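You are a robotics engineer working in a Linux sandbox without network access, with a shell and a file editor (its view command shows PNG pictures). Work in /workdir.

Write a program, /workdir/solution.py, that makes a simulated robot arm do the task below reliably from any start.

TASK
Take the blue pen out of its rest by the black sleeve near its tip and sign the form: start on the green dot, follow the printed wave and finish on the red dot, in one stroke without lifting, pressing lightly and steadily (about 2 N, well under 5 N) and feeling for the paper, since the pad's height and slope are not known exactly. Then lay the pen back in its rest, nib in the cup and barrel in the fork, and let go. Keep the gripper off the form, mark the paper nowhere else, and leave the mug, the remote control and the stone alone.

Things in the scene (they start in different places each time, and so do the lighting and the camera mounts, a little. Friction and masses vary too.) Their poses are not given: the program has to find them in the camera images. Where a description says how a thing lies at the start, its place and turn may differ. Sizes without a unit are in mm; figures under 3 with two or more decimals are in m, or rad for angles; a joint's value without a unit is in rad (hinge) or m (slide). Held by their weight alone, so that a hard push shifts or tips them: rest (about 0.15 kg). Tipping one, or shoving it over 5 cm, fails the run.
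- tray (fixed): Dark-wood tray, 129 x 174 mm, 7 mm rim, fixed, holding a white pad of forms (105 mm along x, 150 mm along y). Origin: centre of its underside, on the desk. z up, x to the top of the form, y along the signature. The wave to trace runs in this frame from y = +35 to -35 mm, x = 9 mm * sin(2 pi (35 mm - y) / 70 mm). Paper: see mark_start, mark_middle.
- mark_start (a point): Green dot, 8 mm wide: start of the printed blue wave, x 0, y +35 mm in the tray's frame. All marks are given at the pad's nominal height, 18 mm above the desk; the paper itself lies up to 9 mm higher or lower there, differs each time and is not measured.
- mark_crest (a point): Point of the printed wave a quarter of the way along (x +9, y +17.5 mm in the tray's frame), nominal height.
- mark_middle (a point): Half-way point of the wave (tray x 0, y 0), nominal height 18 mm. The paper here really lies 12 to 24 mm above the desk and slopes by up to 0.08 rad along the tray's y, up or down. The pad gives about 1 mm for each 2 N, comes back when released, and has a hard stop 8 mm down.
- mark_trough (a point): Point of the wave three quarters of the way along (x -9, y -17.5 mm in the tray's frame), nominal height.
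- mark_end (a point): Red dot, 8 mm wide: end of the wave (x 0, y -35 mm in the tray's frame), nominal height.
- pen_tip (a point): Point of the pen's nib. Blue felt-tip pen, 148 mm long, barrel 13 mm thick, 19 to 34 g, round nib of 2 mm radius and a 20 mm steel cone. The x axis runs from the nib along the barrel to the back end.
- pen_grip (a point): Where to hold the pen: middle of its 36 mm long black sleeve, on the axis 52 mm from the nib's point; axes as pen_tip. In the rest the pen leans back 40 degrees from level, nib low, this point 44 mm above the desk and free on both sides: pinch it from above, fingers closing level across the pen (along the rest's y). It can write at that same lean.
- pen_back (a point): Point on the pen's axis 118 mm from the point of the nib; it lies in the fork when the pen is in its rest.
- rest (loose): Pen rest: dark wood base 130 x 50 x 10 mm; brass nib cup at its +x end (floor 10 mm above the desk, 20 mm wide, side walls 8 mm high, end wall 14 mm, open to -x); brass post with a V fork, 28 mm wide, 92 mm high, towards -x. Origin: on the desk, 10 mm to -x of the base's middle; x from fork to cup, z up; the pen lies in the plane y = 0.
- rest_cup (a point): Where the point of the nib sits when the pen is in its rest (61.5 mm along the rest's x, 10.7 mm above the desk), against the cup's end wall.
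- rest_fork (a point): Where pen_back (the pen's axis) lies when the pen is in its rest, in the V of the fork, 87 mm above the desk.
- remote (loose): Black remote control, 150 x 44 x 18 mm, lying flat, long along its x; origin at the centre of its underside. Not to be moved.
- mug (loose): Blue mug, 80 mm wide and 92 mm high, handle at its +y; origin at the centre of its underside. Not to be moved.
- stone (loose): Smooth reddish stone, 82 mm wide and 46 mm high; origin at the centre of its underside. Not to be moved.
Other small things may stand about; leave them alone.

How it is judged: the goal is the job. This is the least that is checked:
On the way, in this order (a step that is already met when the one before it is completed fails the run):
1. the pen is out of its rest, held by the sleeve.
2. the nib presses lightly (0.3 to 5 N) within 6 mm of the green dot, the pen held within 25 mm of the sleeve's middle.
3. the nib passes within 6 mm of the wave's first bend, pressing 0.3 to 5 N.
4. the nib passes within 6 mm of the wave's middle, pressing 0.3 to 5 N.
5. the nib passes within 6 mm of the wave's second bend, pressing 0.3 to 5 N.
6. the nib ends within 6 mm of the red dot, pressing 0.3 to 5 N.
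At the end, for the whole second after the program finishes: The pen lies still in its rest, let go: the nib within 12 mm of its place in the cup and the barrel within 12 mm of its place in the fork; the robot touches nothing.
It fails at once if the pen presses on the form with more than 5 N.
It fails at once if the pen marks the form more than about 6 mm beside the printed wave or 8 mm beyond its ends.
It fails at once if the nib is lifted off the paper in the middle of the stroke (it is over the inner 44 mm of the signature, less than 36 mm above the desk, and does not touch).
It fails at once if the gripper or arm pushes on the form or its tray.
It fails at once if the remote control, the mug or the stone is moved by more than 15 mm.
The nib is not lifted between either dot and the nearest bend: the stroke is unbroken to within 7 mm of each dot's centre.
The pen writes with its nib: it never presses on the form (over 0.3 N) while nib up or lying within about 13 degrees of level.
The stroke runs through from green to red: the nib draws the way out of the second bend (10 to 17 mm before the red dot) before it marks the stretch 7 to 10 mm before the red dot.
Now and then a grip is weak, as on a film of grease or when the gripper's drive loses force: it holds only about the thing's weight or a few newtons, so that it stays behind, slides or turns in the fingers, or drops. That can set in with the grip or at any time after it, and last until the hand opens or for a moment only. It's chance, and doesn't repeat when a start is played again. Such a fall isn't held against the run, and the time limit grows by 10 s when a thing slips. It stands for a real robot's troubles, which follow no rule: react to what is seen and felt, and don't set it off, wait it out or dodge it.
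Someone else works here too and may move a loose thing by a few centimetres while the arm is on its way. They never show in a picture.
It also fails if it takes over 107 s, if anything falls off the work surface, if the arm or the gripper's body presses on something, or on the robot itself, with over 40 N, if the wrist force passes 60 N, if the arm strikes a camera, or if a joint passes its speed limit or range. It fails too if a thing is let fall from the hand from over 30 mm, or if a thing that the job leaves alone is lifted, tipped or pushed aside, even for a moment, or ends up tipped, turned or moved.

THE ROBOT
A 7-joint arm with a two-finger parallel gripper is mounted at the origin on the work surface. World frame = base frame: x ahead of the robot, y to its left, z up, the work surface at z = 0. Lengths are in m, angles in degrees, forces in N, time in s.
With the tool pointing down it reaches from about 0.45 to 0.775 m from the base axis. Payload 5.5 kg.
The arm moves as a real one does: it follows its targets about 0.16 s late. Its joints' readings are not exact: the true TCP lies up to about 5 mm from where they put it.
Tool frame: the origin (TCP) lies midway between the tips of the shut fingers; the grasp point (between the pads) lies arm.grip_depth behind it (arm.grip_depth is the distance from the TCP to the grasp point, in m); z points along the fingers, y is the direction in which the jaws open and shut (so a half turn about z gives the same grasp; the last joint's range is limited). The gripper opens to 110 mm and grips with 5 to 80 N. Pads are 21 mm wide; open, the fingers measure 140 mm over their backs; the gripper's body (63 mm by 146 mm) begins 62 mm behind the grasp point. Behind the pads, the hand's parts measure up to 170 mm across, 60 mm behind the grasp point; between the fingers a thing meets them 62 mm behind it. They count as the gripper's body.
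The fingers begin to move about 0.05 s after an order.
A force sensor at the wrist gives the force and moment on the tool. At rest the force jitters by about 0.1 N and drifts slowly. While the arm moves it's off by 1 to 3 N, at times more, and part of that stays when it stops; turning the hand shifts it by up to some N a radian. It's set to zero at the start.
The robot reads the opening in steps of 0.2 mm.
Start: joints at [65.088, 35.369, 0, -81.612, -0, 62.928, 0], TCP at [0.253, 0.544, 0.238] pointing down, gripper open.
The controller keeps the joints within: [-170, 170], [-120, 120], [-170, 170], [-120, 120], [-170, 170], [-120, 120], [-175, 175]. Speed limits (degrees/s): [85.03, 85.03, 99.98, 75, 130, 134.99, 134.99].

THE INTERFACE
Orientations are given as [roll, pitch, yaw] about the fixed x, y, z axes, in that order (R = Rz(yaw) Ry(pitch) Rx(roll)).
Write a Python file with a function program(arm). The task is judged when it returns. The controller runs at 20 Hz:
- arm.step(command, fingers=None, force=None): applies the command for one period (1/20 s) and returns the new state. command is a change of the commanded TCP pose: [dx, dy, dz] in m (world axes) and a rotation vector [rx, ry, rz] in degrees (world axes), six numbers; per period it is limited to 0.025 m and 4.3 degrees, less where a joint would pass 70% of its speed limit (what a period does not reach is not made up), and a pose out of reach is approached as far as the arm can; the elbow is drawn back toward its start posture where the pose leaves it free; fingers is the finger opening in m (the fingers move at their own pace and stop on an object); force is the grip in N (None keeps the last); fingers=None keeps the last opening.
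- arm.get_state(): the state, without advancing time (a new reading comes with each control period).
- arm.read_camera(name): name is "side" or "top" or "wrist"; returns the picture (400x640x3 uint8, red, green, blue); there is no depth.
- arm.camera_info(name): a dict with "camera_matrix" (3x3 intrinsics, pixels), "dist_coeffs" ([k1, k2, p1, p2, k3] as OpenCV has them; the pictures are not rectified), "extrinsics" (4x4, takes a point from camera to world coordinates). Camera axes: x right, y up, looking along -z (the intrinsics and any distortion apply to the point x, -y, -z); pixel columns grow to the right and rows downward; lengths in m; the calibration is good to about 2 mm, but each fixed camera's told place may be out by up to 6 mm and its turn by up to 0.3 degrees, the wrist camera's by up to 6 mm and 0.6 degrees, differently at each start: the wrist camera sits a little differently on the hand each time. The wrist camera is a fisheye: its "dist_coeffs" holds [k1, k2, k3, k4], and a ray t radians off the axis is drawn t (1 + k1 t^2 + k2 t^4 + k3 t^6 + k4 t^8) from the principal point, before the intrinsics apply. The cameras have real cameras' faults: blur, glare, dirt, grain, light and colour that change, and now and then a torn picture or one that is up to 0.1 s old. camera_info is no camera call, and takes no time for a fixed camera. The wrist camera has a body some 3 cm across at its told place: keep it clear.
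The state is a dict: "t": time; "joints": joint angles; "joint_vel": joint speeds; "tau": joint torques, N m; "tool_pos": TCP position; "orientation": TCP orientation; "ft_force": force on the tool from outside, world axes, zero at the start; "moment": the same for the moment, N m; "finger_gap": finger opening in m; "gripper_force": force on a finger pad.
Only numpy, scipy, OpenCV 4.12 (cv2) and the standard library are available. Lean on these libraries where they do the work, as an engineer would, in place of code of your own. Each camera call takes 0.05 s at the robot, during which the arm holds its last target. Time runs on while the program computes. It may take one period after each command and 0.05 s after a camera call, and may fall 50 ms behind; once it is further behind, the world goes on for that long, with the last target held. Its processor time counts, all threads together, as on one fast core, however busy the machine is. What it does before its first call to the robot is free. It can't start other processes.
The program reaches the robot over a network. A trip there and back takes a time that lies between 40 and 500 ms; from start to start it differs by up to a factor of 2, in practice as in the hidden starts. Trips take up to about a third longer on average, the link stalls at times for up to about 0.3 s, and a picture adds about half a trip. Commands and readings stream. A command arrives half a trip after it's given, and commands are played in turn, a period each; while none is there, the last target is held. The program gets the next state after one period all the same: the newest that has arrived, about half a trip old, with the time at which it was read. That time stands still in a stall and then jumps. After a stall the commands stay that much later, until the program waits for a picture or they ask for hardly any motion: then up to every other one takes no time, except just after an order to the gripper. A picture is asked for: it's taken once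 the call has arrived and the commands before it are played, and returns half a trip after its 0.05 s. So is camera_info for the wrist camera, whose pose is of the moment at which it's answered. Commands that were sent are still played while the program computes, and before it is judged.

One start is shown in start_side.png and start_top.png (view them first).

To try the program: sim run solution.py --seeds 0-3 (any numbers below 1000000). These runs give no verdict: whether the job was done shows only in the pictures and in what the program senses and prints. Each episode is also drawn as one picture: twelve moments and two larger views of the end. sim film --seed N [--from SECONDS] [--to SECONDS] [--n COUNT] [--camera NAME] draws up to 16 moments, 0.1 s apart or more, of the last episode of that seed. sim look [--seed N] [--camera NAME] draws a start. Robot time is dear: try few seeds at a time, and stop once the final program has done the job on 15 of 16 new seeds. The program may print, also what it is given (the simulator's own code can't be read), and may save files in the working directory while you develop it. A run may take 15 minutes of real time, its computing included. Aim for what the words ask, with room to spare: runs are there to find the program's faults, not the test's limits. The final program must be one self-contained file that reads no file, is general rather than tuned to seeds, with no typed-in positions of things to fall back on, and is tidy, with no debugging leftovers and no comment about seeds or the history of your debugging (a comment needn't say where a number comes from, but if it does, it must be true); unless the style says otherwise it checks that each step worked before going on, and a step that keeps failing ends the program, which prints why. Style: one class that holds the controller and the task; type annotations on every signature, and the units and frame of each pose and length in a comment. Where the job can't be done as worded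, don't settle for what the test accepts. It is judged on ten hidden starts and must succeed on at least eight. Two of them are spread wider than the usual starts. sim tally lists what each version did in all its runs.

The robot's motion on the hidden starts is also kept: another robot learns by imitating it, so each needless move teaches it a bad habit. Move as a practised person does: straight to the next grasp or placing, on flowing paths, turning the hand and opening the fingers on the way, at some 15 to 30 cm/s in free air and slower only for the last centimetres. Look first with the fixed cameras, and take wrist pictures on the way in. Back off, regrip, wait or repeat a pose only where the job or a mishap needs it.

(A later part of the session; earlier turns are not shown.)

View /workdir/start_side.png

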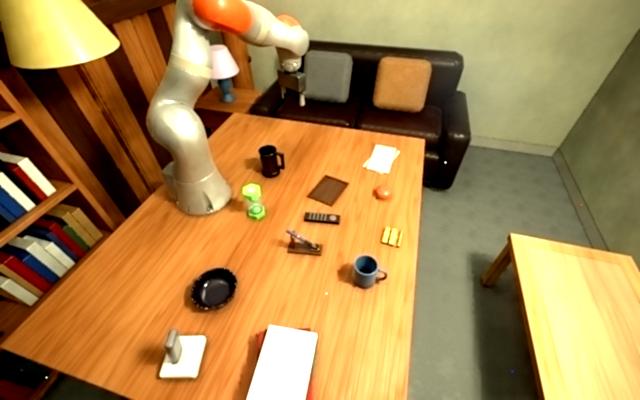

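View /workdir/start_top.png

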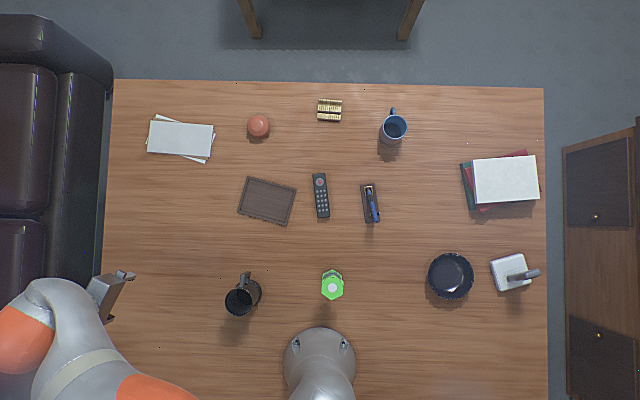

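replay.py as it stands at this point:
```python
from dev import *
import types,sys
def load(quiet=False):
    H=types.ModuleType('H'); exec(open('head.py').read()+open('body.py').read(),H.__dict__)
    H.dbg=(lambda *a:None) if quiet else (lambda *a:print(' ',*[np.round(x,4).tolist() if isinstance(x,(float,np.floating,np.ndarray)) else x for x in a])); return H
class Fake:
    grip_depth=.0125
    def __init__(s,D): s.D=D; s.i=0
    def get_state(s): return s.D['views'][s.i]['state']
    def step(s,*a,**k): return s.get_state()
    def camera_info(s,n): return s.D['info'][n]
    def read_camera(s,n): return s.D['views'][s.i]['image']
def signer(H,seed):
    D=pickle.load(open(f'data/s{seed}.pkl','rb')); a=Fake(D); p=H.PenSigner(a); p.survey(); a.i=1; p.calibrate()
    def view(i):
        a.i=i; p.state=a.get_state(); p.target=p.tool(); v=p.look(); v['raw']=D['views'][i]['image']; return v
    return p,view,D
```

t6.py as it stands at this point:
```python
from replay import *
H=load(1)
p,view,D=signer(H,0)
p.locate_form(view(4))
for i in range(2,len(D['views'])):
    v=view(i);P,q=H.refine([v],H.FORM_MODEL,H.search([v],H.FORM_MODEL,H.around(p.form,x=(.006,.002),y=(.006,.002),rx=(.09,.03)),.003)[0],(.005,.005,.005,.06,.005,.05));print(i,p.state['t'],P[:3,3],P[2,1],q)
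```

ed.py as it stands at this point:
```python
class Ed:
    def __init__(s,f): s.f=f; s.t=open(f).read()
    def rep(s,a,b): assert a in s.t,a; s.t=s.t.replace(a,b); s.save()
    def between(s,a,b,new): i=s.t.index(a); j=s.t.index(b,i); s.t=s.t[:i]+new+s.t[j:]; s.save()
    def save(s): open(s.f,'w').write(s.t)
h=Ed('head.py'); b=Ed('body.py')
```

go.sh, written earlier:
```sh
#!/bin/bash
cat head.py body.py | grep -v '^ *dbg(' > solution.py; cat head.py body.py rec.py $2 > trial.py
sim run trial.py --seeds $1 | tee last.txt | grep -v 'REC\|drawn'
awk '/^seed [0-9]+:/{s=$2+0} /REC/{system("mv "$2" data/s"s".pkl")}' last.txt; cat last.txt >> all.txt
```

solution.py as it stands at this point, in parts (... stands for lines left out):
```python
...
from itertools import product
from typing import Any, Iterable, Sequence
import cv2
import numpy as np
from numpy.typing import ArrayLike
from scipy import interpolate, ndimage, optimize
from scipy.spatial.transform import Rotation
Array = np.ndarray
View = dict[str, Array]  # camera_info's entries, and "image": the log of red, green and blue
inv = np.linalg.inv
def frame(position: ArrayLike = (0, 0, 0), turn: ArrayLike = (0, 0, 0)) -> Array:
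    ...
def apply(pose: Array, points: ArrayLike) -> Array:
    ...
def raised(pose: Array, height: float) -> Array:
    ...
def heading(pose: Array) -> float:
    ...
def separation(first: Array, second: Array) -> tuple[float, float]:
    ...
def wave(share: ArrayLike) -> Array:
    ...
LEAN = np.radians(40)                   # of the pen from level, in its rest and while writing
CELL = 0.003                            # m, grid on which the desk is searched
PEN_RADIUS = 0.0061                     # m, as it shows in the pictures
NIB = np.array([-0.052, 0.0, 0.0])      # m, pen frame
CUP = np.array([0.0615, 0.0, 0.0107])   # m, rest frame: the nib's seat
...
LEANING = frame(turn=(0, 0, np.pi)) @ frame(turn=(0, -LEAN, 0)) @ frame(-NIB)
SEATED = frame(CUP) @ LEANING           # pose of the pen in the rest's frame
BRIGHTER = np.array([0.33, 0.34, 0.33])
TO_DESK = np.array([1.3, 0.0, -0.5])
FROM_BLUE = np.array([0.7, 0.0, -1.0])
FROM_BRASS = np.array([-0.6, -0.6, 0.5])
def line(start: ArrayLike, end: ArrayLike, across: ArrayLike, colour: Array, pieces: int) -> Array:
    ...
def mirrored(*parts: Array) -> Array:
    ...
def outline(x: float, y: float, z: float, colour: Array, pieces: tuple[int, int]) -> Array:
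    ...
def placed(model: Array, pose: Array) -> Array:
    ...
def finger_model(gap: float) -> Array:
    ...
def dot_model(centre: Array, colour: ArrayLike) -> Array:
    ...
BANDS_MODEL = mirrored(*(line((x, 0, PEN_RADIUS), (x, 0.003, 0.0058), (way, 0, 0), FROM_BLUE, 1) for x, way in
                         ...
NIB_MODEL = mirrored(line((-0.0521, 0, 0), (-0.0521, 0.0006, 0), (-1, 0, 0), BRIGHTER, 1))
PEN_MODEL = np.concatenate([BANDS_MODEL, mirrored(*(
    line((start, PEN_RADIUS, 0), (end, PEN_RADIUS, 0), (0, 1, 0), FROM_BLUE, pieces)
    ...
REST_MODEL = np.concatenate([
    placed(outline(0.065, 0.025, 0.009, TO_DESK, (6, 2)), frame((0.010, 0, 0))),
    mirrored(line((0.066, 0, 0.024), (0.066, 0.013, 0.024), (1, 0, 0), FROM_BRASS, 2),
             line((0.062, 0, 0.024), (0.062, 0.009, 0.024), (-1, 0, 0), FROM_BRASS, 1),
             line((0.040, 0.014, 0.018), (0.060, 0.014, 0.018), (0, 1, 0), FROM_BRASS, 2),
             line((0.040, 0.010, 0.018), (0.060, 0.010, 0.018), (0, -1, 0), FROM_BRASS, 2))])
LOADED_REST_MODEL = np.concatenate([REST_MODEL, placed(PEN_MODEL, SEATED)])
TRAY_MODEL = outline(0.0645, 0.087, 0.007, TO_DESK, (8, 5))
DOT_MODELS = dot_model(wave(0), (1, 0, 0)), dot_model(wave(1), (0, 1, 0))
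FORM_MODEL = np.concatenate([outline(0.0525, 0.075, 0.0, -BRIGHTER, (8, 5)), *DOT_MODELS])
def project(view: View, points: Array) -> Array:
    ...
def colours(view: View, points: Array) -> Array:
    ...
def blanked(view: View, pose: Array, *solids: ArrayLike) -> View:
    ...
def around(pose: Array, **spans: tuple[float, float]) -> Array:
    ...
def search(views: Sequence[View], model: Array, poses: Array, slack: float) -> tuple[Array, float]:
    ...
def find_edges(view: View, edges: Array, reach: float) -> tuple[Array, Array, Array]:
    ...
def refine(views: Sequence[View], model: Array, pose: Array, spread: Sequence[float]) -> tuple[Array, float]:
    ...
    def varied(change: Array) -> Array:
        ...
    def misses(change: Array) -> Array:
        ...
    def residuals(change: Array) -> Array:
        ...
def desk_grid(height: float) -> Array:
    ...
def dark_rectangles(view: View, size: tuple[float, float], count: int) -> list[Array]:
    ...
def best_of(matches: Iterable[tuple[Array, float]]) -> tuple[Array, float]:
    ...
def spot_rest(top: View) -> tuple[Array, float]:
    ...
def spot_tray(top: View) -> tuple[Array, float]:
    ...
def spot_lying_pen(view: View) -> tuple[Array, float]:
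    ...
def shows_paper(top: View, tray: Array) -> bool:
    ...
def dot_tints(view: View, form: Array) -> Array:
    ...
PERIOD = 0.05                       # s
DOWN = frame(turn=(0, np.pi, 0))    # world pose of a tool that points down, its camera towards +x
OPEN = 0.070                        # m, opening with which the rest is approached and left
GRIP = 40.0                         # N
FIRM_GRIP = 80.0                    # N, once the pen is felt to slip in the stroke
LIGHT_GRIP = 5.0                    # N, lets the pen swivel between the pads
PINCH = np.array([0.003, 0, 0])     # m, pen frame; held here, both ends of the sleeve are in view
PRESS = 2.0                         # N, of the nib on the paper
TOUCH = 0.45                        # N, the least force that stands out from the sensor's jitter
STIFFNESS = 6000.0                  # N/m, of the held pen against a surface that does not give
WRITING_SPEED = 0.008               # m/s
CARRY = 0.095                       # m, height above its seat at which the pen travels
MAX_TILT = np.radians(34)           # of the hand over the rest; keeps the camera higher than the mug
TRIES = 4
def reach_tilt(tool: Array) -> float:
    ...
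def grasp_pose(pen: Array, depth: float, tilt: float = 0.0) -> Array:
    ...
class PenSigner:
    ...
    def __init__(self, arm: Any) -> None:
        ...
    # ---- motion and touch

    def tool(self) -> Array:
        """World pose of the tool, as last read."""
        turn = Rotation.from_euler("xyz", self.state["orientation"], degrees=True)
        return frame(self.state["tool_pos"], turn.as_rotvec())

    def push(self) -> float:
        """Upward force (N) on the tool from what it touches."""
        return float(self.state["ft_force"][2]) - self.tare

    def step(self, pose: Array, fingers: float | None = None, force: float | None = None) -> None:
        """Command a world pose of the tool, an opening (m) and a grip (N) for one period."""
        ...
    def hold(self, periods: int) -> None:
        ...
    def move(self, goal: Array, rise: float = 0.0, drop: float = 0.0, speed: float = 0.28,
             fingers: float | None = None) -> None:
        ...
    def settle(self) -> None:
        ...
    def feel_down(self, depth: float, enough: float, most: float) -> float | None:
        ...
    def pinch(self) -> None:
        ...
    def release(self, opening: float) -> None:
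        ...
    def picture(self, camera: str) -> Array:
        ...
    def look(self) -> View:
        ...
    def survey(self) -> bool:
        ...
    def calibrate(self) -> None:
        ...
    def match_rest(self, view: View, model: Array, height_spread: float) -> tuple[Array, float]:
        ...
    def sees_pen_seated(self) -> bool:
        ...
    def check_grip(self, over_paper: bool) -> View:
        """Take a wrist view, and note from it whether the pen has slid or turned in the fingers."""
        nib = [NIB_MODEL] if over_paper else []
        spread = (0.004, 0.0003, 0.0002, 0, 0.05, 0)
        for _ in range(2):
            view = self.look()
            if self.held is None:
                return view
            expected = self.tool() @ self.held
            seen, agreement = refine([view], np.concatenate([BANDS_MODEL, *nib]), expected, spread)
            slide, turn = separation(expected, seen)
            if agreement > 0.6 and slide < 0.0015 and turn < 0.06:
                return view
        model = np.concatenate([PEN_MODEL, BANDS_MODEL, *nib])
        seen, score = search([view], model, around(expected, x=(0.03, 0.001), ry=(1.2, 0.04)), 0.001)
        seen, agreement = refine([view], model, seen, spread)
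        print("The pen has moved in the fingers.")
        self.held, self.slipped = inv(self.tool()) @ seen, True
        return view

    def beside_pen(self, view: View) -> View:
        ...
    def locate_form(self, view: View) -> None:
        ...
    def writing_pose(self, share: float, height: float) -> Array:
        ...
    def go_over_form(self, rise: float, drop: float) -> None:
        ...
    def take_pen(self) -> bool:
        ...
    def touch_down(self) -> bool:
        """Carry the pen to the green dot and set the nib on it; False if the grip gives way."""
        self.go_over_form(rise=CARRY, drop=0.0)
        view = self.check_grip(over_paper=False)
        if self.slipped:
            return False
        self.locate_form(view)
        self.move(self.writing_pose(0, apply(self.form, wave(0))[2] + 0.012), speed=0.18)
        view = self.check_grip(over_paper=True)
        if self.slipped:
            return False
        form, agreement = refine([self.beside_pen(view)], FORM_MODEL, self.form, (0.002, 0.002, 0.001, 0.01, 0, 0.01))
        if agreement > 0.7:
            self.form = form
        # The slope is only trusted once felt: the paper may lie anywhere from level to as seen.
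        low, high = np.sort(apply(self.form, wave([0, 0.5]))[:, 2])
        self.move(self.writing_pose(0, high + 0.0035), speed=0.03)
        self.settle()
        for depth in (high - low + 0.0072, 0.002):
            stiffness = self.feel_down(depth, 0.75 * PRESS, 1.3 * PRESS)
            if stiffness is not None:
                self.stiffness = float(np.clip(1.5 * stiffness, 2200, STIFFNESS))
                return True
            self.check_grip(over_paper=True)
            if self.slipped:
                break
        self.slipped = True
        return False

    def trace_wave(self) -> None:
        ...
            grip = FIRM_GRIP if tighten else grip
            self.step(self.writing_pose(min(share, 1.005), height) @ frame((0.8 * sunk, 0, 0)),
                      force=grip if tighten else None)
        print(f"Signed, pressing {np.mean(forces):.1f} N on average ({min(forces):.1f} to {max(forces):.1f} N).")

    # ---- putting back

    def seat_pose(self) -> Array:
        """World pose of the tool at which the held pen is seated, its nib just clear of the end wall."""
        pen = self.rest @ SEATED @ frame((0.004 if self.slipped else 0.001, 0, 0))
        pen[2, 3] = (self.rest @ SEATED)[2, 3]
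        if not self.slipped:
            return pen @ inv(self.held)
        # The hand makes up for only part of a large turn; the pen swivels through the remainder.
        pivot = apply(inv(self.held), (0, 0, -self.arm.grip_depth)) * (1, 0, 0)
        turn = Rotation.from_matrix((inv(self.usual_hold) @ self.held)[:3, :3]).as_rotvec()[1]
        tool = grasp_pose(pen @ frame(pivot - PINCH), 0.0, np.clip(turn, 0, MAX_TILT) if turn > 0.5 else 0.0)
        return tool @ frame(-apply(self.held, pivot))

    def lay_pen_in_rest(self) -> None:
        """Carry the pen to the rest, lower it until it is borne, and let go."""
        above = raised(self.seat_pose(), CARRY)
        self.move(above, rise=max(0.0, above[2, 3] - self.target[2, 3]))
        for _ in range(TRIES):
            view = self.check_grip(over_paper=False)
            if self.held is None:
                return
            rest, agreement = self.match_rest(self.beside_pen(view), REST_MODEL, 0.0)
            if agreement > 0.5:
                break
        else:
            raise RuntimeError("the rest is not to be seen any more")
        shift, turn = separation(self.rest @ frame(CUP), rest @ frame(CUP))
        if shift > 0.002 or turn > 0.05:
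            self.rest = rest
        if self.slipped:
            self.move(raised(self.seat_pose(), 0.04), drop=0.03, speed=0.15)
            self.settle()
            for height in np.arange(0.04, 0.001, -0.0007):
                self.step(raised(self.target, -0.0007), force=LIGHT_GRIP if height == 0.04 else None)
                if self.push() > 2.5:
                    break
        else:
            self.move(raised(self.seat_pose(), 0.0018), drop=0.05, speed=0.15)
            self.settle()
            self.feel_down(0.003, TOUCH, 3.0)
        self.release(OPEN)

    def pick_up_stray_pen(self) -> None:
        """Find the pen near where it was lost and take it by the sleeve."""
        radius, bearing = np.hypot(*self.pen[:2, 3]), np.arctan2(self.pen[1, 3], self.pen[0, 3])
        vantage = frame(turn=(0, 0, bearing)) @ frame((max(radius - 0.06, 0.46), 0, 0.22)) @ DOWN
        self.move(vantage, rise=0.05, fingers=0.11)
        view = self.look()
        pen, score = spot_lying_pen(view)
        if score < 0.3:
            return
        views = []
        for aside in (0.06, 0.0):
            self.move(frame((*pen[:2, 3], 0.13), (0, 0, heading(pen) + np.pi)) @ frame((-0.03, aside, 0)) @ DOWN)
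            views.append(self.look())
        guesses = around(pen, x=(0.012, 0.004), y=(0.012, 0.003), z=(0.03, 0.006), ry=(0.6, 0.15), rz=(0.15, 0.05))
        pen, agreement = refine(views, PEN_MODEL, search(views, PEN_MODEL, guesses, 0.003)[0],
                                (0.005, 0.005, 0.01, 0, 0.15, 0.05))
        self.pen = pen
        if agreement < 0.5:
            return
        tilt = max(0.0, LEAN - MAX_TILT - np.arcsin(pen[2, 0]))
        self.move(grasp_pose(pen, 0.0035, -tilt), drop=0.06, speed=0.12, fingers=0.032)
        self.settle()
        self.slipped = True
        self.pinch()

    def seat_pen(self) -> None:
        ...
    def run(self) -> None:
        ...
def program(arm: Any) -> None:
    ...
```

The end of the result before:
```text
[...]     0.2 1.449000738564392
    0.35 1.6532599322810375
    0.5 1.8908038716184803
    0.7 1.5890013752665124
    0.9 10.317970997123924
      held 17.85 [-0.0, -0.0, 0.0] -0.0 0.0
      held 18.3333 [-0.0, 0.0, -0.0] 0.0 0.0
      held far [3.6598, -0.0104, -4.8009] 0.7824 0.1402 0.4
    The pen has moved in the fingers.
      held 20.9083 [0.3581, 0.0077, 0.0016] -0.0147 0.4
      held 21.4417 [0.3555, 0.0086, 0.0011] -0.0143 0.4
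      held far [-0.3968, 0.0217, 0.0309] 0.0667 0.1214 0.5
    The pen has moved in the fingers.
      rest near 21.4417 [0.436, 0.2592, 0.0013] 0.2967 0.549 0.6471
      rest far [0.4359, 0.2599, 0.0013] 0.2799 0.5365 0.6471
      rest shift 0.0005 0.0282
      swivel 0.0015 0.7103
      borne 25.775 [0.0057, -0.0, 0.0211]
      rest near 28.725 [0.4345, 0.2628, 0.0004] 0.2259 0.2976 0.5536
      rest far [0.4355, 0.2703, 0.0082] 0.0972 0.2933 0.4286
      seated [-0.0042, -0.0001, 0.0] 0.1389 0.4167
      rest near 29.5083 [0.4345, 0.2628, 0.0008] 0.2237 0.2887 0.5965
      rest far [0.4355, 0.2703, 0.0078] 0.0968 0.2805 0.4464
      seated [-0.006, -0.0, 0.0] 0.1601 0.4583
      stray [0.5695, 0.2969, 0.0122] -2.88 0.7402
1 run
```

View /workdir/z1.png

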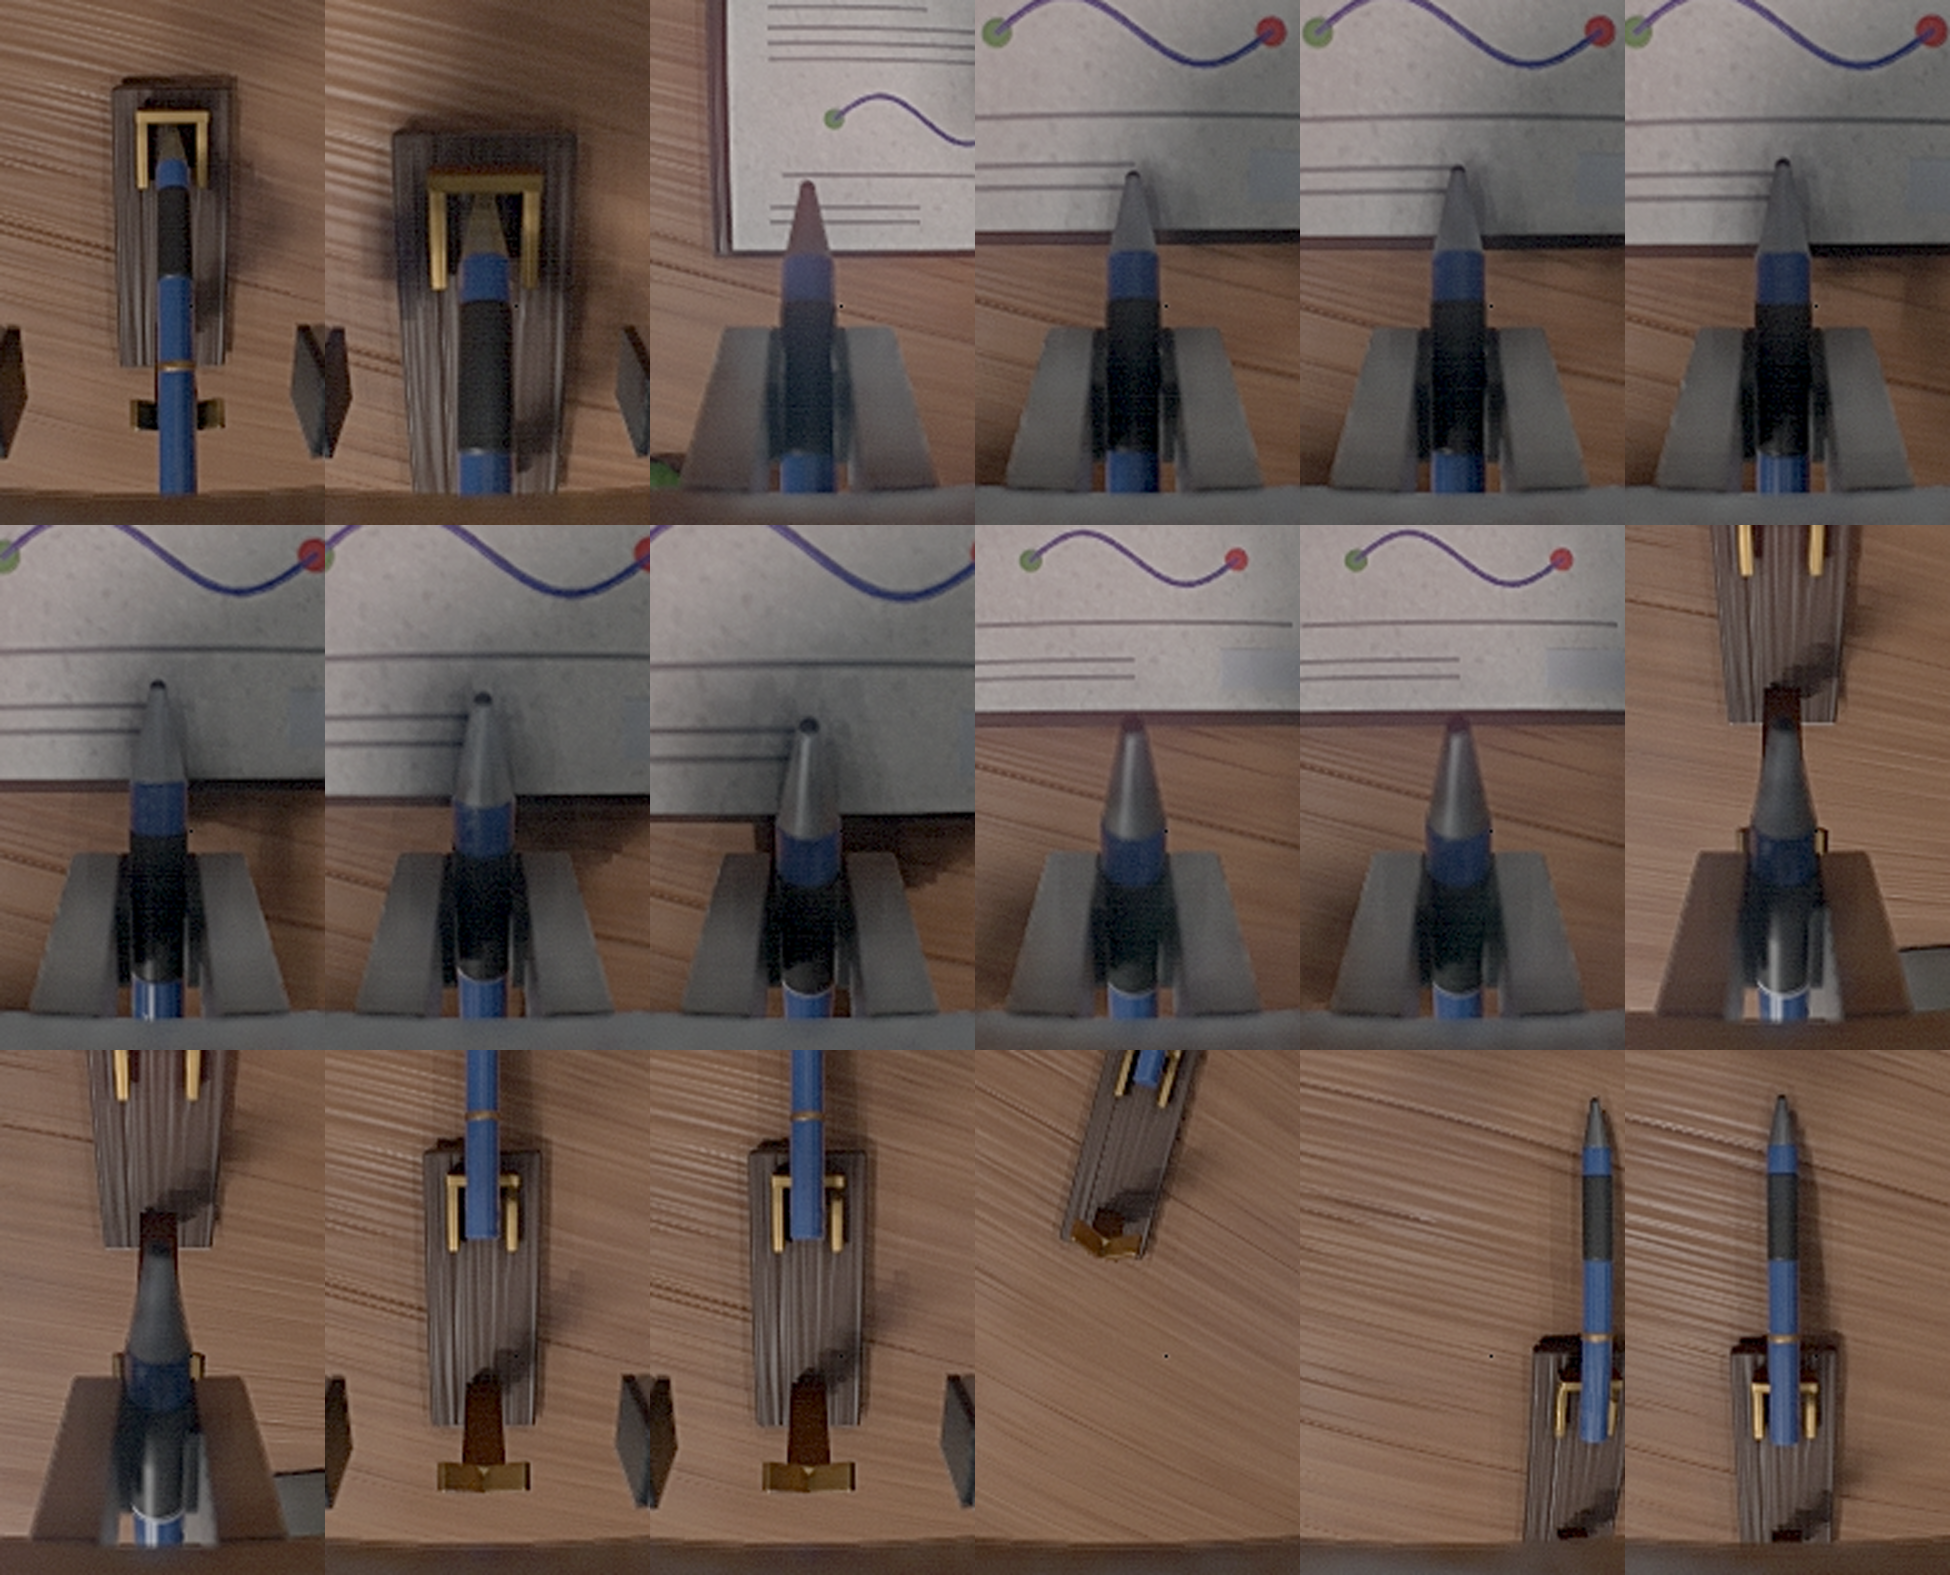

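```bash
cd /workdir; cp $(sim film --seed 1 --from 24 --to 26.4 --n 12 --camera wrist | cut -d' ' -f2) z1.png; cat > t6.py <<'E'
from replay import *
H=load()
p,view,D=signer(H,'turn')
for i in range(4,15):
    view(i); p.held=p.usual_hold; print(i); p.check_grip(i<11)
E
python3 t6.py | uniq
```

View /workdir/z1.png

View /workdir/z.png

```text
  survey 0.6488 0.754 [0.429, 0.2648] [0.5181, -0.0975]
  mount [-0.0784, -0.0006, -0.1378] 1.0
4
  held 7.725 [0.4175, 0.002, 0.0004] 0.0114 1.0
5
  held 10.4333 [-0.3578, 0.0033, 0.0133] 0.0998 1.0
  held far [-0.2986, 0.0217, 0.0345] 0.1094 0.1975 1.0
The pen has moved in the fingers.
6
  held 11.4083 [0.2043, 0.0016, 0.0041] 0.0144 0.6667
7
  held 12.5083 [0.0279, 0.0038, 0.0031] 0.0102 0.3333
  held far [-0.1553, 0.0724, 0.059] 0.3414 0.2028 1.0
The pen has moved in the fingers.
8
  held 13.6667 [1.2364, 0.0027, -0.0028] -0.0213 0.5
  held far [-0.0529, 0.0061, 0.0411] 0.4806 0.1998 0.9167
The pen has moved in the fingers.
9
  held 15.0583 [-0.0, 0.0, 0.0] -0.0 0.0
  held far [-1.9497, 0.1947, 3.2732] 0.83 0.1853 0.7143
The pen has moved in the fingers.
10
  held 16.4333 [0.0, -0.0, 0.0] -0.0 0.0
  held far [15.6288, -0.0001, 2.5289] -0.1679 0.1364 1.0
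The pen has moved in the fingers.
11
  held 17.85 [-0.0, 0.0, -0.0] -0.0 0.0
  held far [4.7268, 0.0196, -5.7169] 0.7562 0.1437 0.5
The pen has moved in the fingers.
12
  held 18.3333 [-0.0, 0.0, -0.0] 0.0 0.0
  held far [4.5642, -0.009, -5.5153] 0.7555 0.1445 0.5
The pen has moved in the fingers.
13
  held 20.9083 [0.0, -0.0, -0.0] 0.0 0.0
  held far [5.3266, -0.0031, -6.4311] 0.7374 0.1328 1.0
The pen has moved in the fingers.
14
  held 21.4417 [0.0, 0.0, 0.0] 0.0 0.0
  held far [4.7358, 0.0103, -5.7221] 0.748 0.1274 0.75
The pen has moved in the fingers.
```

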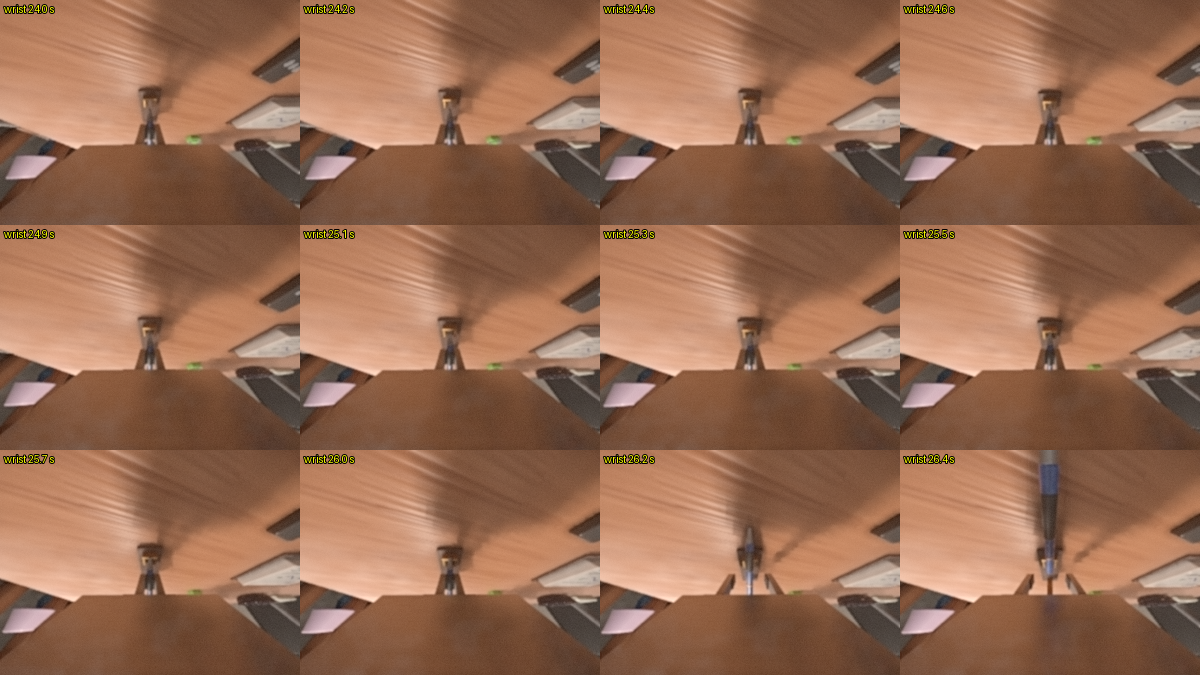

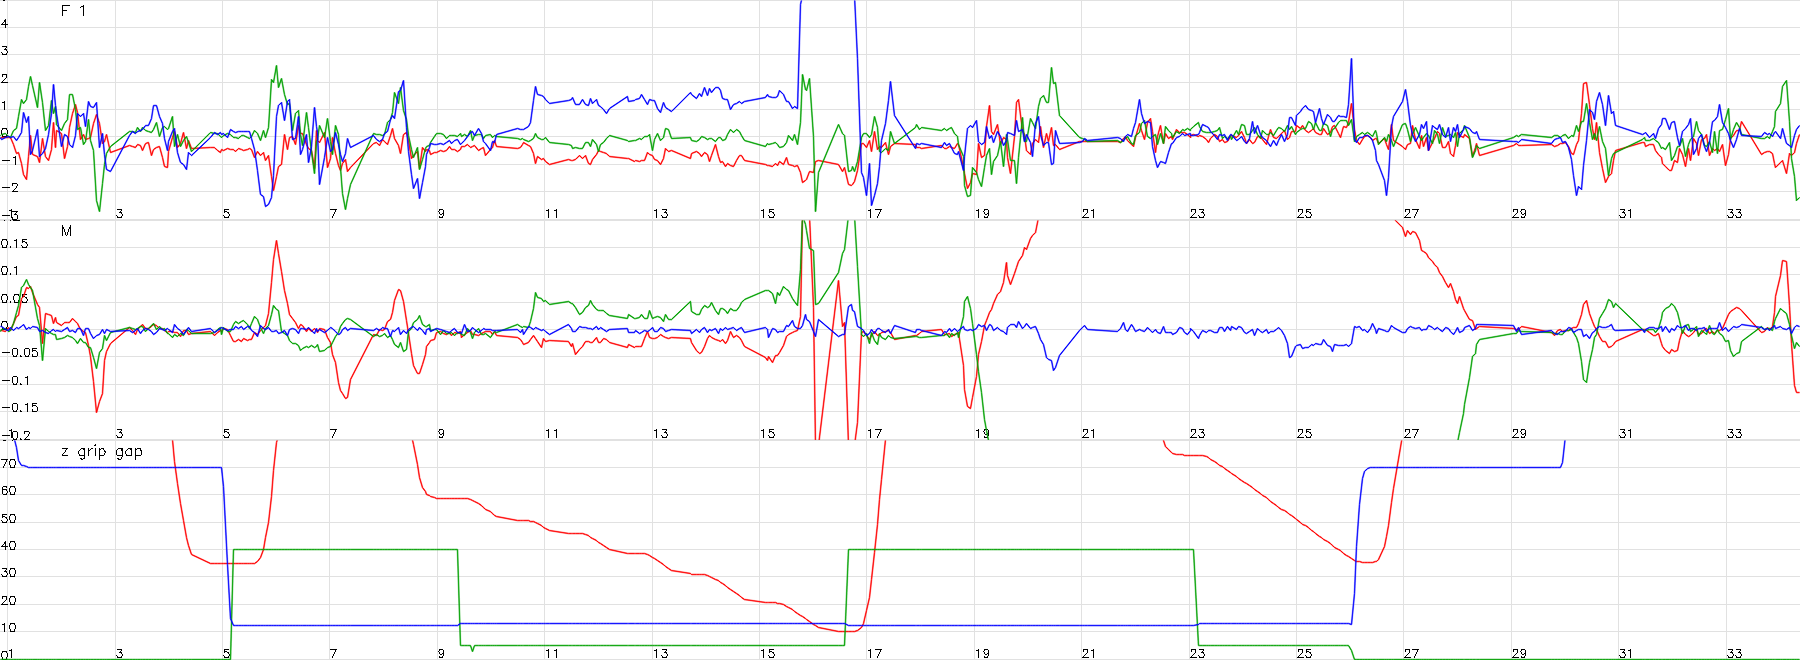

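```bash
cd /workdir; python3 - <<'E'
from ed import *
b.between("        model = np.concatenate([PEN_MODEL, BANDS_MODEL, *nib])","        dbg('held far'",'''        # A slide and a turn can look alike; of the two, the turn is the likelier.
        model, pinched = np.concatenate([PEN_MODEL, BANDS_MODEL, *nib]), self.tool() @ self.usual_hold @ frame(PINCH)
        turns = around(expected @ frame(apply(inv(expected), pinched[:3, 3]) * (1, 0, 0)), ry=(1.4, 0.02))
        matches = ((slide, *search([view], model, turns @ frame((slide, 0, 0) - PINCH), 0.001))
                   for slide in np.arange(-0.03, 0.03, 0.0005))
        seen, score = best_of((pose, score - 4 * abs(slide)) for slide, pose, score in matches)
        seen, agreement = refine([view], model, seen, spread)
''')
b.between("    def seat_pose(","    def lay_pen_in_rest",'''    def seat_pose(self, short: float, height: float) -> Array:
        """World pose of the tool with the held pen short (m) of its seat and a height (m) above it."""
        pen = self.rest @ frame((-short, 0, height)) @ SEATED
        if not self.slipped:
            return pen @ inv(self.held)
        # The hand makes up for only part of a large turn; the pen swivels through the remainder.
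        pivot = self.pivot()
        turn = Rotation.from_matrix((inv(self.usual_hold) @ self.held)[:3, :3]).as_rotvec()[1]
        tool = grasp_pose(pen @ frame(pivot - PINCH), 0.0, min(turn, MAX_TILT) if turn > 0.5 else 0.0)
        return tool @ frame(-apply(self.held, pivot))

    def swivel_into_seat(self) -> None:
        """Lower a slipped pen in a light grip, so that the fork and the base set its lean; slide it home."""
        self.move(self.seat_pose(0.012, 0.04), drop=0.03, speed=0.15)
        self.step(self.target, force=LIGHT_GRIP)
        self.settle()
        if self.held is None:
            return
        home = self.seat_pose(0.003, 0.002)
        while self.target[2, 3] > home[2, 3] + 0.002:
            if self.push() > 3.0:
                return
            self.step(raised(self.target, -0.0008))
        self.move(home, speed=0.02)
        self.hold(4)

''')
b.rep("raised(self.seat_pose(), CARRY)","self.seat_pose(0.0, CARRY)")
b.between("            self.move(raised(self.seat_pose(), 0.04)","            self.settle()\n            self.feel_down",'''            self.swivel_into_seat()
        else:
            self.move(self.seat_pose(0.0008, 0.0018), drop=0.05, speed=0.15)
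''')
b.rep("    def push(self)",'''    def pivot(self) -> Array:
        """The point of the held pen's axis (m, pen frame) that lies between the pads."""
        return apply(inv(self.held), (0, 0, -self.arm.grip_depth)) * (1, 0, 0)

    def push(self)''')
b.rep('''        model, pinched = np.concatenate([PEN_MODEL, BANDS_MODEL, *nib]), self.tool() @ self.usual_hold @ frame(PINCH)
        turns = around(expected @ frame(apply(inv(expected), pinched[:3, 3]) * (1, 0, 0)), ry=(1.4, 0.02))
''','''        model = np.concatenate([PEN_MODEL, BANDS_MODEL, *nib])
        turns = around(expected @ frame(self.pivot()), ry=(1.4, 0.02)) @ frame(-self.pivot())
''')
b.rep("frame((slide, 0, 0) - PINCH)","frame((slide, 0, 0))")
b.rep("around(pen, x=(0.012, 0.004), y=(0.012, 0.003), z=(0.03, 0.006), ry=(0.6, 0.15), rz=(0.15, 0.05))","around(raised(pen, 0.012), x=(0.012, 0.004), y=(0.012, 0.004), z=(0.021, 0.007),\n                         ry=(0.6, 0.15), rz=(0.12, 0.06))")
b.rep('''        view = self.check_grip(over_paper=True)
        if self.slipped:
            return False
''','''        view = self.check_grip(over_paper=True)
        if self.slipped or self.state["gripper_force"] < GRIP / 4:
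            self.slipped = True
            return False
''')
E
python3 t6.py | uniq | grep -v moved
cat > inj.py <<'E'
_step=_Rec.step
def _inj(s,c,fingers=None,force=None):
    st=s.a.get_state(); ph=getattr(s,'ph',0); held=st['gripper_force']>20
    if ph==0 and held: s.ph=1; s.p0=st['tool_pos'].copy(); s.n=0
    elif ph==1:
        if MODE=='behind' or (MODE=='drop' and np.linalg.norm((st['tool_pos']-s.p0)[:2])>DIST): fingers=.016; s.ph=2
        if MODE=='weak':
            s.n=s.n+1 if st['ft_force'][2]>1 and st['tool_pos'][2]<.06 else 0
            if s.n>50: force=5; s.ph=4
    elif ph==2:
        s.n+=1
        if s.n>(14 if MODE=='behind' else 4): fingers=0.; s.ph=3
    elif ph==4:
        if fingers: s.ph=3
        else: force=None
    return _step(s,c,fingers,force)
_Rec.step=_inj
E
(cat inj.py; echo "MODE='drop';DIST=.02")>i1.py; ./go.sh 10 i1.py; (cat inj.py; echo "MODE='weak'")>i1.py; ./go.sh 11 i1.py;(cat inj.py; echo "MODE='behind'")>i1.py; ./go.sh 12 i1.py
```

```text
  survey 0.6488 0.754 [0.429, 0.2648] [0.5181, -0.0975]
  mount [-0.0784, -0.0006, -0.1378] 1.0
4
  held 7.725 [0.4175, 0.002, 0.0004] 0.0114 1.0
5
  held 10.4333 [-0.3578, 0.0033, 0.0133] 0.0998 1.0
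  held far [-0.1763, 0.0264, 0.3813] 0.1068 0.198 1.0
6
  held 11.4083 [0.2043, 0.0016, 0.0041] 0.0144 0.6667
7
  held 12.5083 [0.0279, 0.0038, 0.0031] 0.0102 0.3333
  held far [0.259, 0.0828, 1.027] 0.3293 0.2028 1.0
8
  held 13.6667 [1.2364, 0.0027, -0.0028] -0.0213 0.5
  held far [0.6382, 0.0092, 1.3433] 0.4577 0.2006 0.9167
9
  held 15.0583 [-0.0, 0.0, 0.0] -0.0 0.0
  held far [1.2935, 0.0749, 1.8676] 0.7206 0.1855 0.9167
10
  held 16.4333 [0.0, -0.0, 0.0] -0.0 0.0
  held far [6.4647, -0.0049, -4.008] 0.7223 0.1298 0.8
11
  held 17.85 [-0.0, 0.0, -0.0] -0.0 0.0
  held far [4.7164, -0.0112, -2.4485] 0.8209 0.1266 0.5
12
  held 18.3333 [-0.0, 0.0, -0.0] 0.0 0.0
  held far [3.8873, -0.0004, -1.2612] 0.8047 0.1257 0.4
13
  held 20.9083 [0.0, -0.0, -0.0] 0.0 0.0
  held far [3.2614, 0.0219, -0.4067] 0.8243 0.1122 0.4
14
  held 21.4417 [0.0, 0.0, 0.0] 0.0 0.0
  held far [4.0418, 0.0171, -1.4859] 0.7981 0.111 0.6
seed 10: ran (42.26 s, 0.33 s of it while the program computed)
  peaks (forces smoothed over 0.04 s; joint_speed as a share of its limit): {'wrist_N': 2.65, 'joint_speed': 0.38}
  printed:
      survey 0.6976 0.75 [0.4325, -0.2831] [0.557, 0.1824]
      mount [-0.0796, -0.0005, -0.1417] 1.0
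      rest near 5.5083 [0.437, -0.2863, 0.0021] 0.3977 0.6705 0.9286
      seated [0.0001, -0.0002, 0.0] 0.6278 1.0
      take [-0.3399, -0.3398, 0.0] 0.9375
    The pen slipped out of the fingers.
      rest near 10.5333 [0.4364, -0.2866, 0.0016] 0.3961 0.6652 0.7321
      seated [0.0001, -0.0003, 0.0] 0.5965 0.7727
      take [0.1526, -0.2441, 0.0] 0.8438
      held 15.9333 [0.0936, 0.002, 0.0014] 0.0053 0.8
      form 15.9333 [0.5666, 0.2168, 0.0315] -0.2178 -0.0003 0.9574 0.4931 -0.7548
      held 17.1167 [0.1297, 0.0042, 0.0032] 0.0262 1.0
      form2 [0.5667, 0.2159, 0.0311] -0.2163 -0.0025 0.9302
      touch 21.975 [0.0353, 0.0164, 0.1151] vs centre 0.0292 -0.3157 0.0 k 3816.4742
    Signed, pressing 1.8 N on average (1.3 to 2.4 N).
      end 33.725 0.1719 -0.2662 0.0564 0.0
      held 36.525 [0.0694, 0.0035, 0.0012] 0.0031 0.8
      rest near 36.525 [0.4366, -0.2869, 0.0016] 0.4004 0.5963 0.75
      rest shift 0.0003 0.0043
      borne 39.1583 [-0.0008, 0.0, 0.001]
      rest near 40.8167 [0.4362, -0.2862, 0.0019] 0.3961 0.6874 0.9107
      seated [0.0001, -0.0003, 0.0] 0.6263 1.0
    The pen is back in its rest.
1 run
seed 11: ran (37.01 s, 0.41 s of it while the program computed)
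  peaks (forces smoothed over 0.04 s; joint_speed as a share of its limit): {'wrist_N': 3.77, 'joint_speed': 0.38}
  printed:
      survey 0.3741 0.6779 [0.4232, -0.2723] [0.475, 0.116]
      survey 0.3829 0.6823 [0.4232, -0.2723] [0.475, 0.116]
      mount [-0.0806, 0.0061, -0.1401] 1.0
      rest near 5.5917 [0.4327, -0.2718, 0.0015] -0.2035 0.6147 0.9483
      seated [0.0, -0.0001, 0.0] 0.6637 0.9583
      take [-0.183, 0.7141, 0.0] 0.9118
      held 10.1917 [0.2308, 0.0, 0.0108] 0.0307 0.8
      form 10.1917 [0.494, 0.1509, 0.0306] -0.2848 -0.0222 1.0 0.3651 -0.4808
      held 11.425 [0.1515, 0.0008, 0.0066] 0.0076 1.0
      form2 [0.4945, 0.1509, 0.0301] -0.2835 -0.0246 0.9524
      touch 16.3583 [0.0314, 0.0389, 0.1768] vs centre -0.6831 -0.0971 0.0 k 2725.0885
    Signed, pressing 1.4 N on average (0.6 to 2.1 N).
      end 28.0667 1.7199 -2.2158 -0.364 0.0
      held 30.55 [0.2344, 0.0015, 0.0078] 0.0235 0.8
      rest near 30.55 [0.4321, -0.2728, 0.0015] -0.1932 0.5502 0.8214
      rest shift 0.0012 0.0103
      borne 34.0 [-0.0007, -0.0, -0.0001]
      rest near 35.6 [0.4336, -0.2717, 0.0035] -0.2087 0.6423 0.9107
      seated [-0.0, -0.0003, -0.0] 0.6018 0.8636
    The pen is back in its rest.
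1 run
seed 12: ran (77.07 s, 0.79 s of it while the program computed)
  peaks (forces smoothed over 0.04 s; joint_speed as a share of its limit): {'wrist_N': 23.44, 'joint_speed': 0.38}
  printed:
      survey 0.7167 0.7186 [0.5464, 0.3022] [0.4124, -0.149]
      mount [-0.0738, 0.0032, -0.135] 1.0
      rest near 3.6583 [0.5488, 0.3025, 0.0024] -0.4675 0.5888 0.8929
      seated [0.0001, 0.0002, 0.0] 0.6184 0.9091
      take [-0.0797, -0.684, 0.0] 0.9062
    The pen slipped out of the fingers.
      stray [0.5717, 0.2971, 0.0122] 2.56 0.6651
      stray fit [0.5676, 0.2924, 0.0473] 2.6667 0.6514 0.7551
      held 17.0417 [-0.3014, -0.0011, -0.0017] -0.0186 0.8
      rest near 17.0417 [0.5492, 0.3037, 0.0024] -0.4886 0.5986 0.8929
      rest shift 0.0007 0.0211
      borne 21.525 [-0.0057, 0.0, 0.0018]
      rest near 23.1333 [0.5486, 0.3023, 0.0024] -0.4661 0.634 0.9107
      seated [-0.0, 0.0003, 0.0] 0.6159 0.8182
      take [0.4265, -0.716, 0.0] 0.9062
    The pen slipped out of the fingers.
      rest near 28.1833 [0.5491, 0.3032, 0.0027] -0.479 0.6145 0.7679
      seated [0.0001, 0.0002, 0.0] 0.5155 0.5
      rest near 28.6833 [0.5492, 0.3029, 0.0025] -0.4791 0.611 0.7321
      seated [0.0002, 0.0001, -0.0] 0.5049 0.4545
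      stray [0.5695, 0.286, 0.0122] 2.64 0.6529
      stray fit [0.5661, 0.2896, 0.0467] 2.623 0.6488 0.75
      held 38.8583 [-0.3408, 0.0023, -0.0003] -0.0106 0.8
      rest near 38.8583 [0.5491, 0.3033, 0.0024] -0.4787 0.5771 0.8929
      rest shift 0.0011 0.0125
    The pen slipped out of the fingers.
      borne 41.3167 [-0.0122, 0.0, 0.0389]
      rest near 42.875 [0.5487, 0.3018, 0.0036] -0.4597 0.6534 0.8571
      seated [0.0, 0.0003, 0.0] 0.6159 0.8182
      take [0.1139, -0.6414, 0.0] 0.875
      held 47.9833 [0.2668, -0.0021, -0.0028] -0.0202 0.8
      form 47.9833 [0.4233, -0.1213, 0.0273] -0.1991 0.0266 1.0 0.5462 -0.7761
      held 49.2667 [0.3153, 0.0006, -0.001] -0.0084 1.0
      form2 [0.4239, -0.1215, 0.0264] -0.1997 0.0297 0.8936
      touch 55.5917 [-0.0002, -0.0139, -0.8191] vs centre 0.2191 -0.0005 0.1347 k 1119.9126
    Signed, pressing 2.0 N on average (1.5 to 2.6 N).
      end 67.2667 -2.0765 -1.8058 -1.7563 0.0
      held 70.5167 [0.3027, 0.0008, -0.0033] -0.0265 0.8
      rest near 70.5167 [0.5491, 0.3035, 0.0036] -0.4828 0.5791 0.8929
      rest shift 0.0011 0.0231
      borne 73.9083 [-0.0008, 0.0, 0.0004]
      rest near 75.6083 [0.5483, 0.3021, 0.0029] -0.4583 0.6363 0.8929
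      seated [0.0001, 0.0003, -0.0] 0.6162 0.8182
    The pen is back in its rest.
1 run
```

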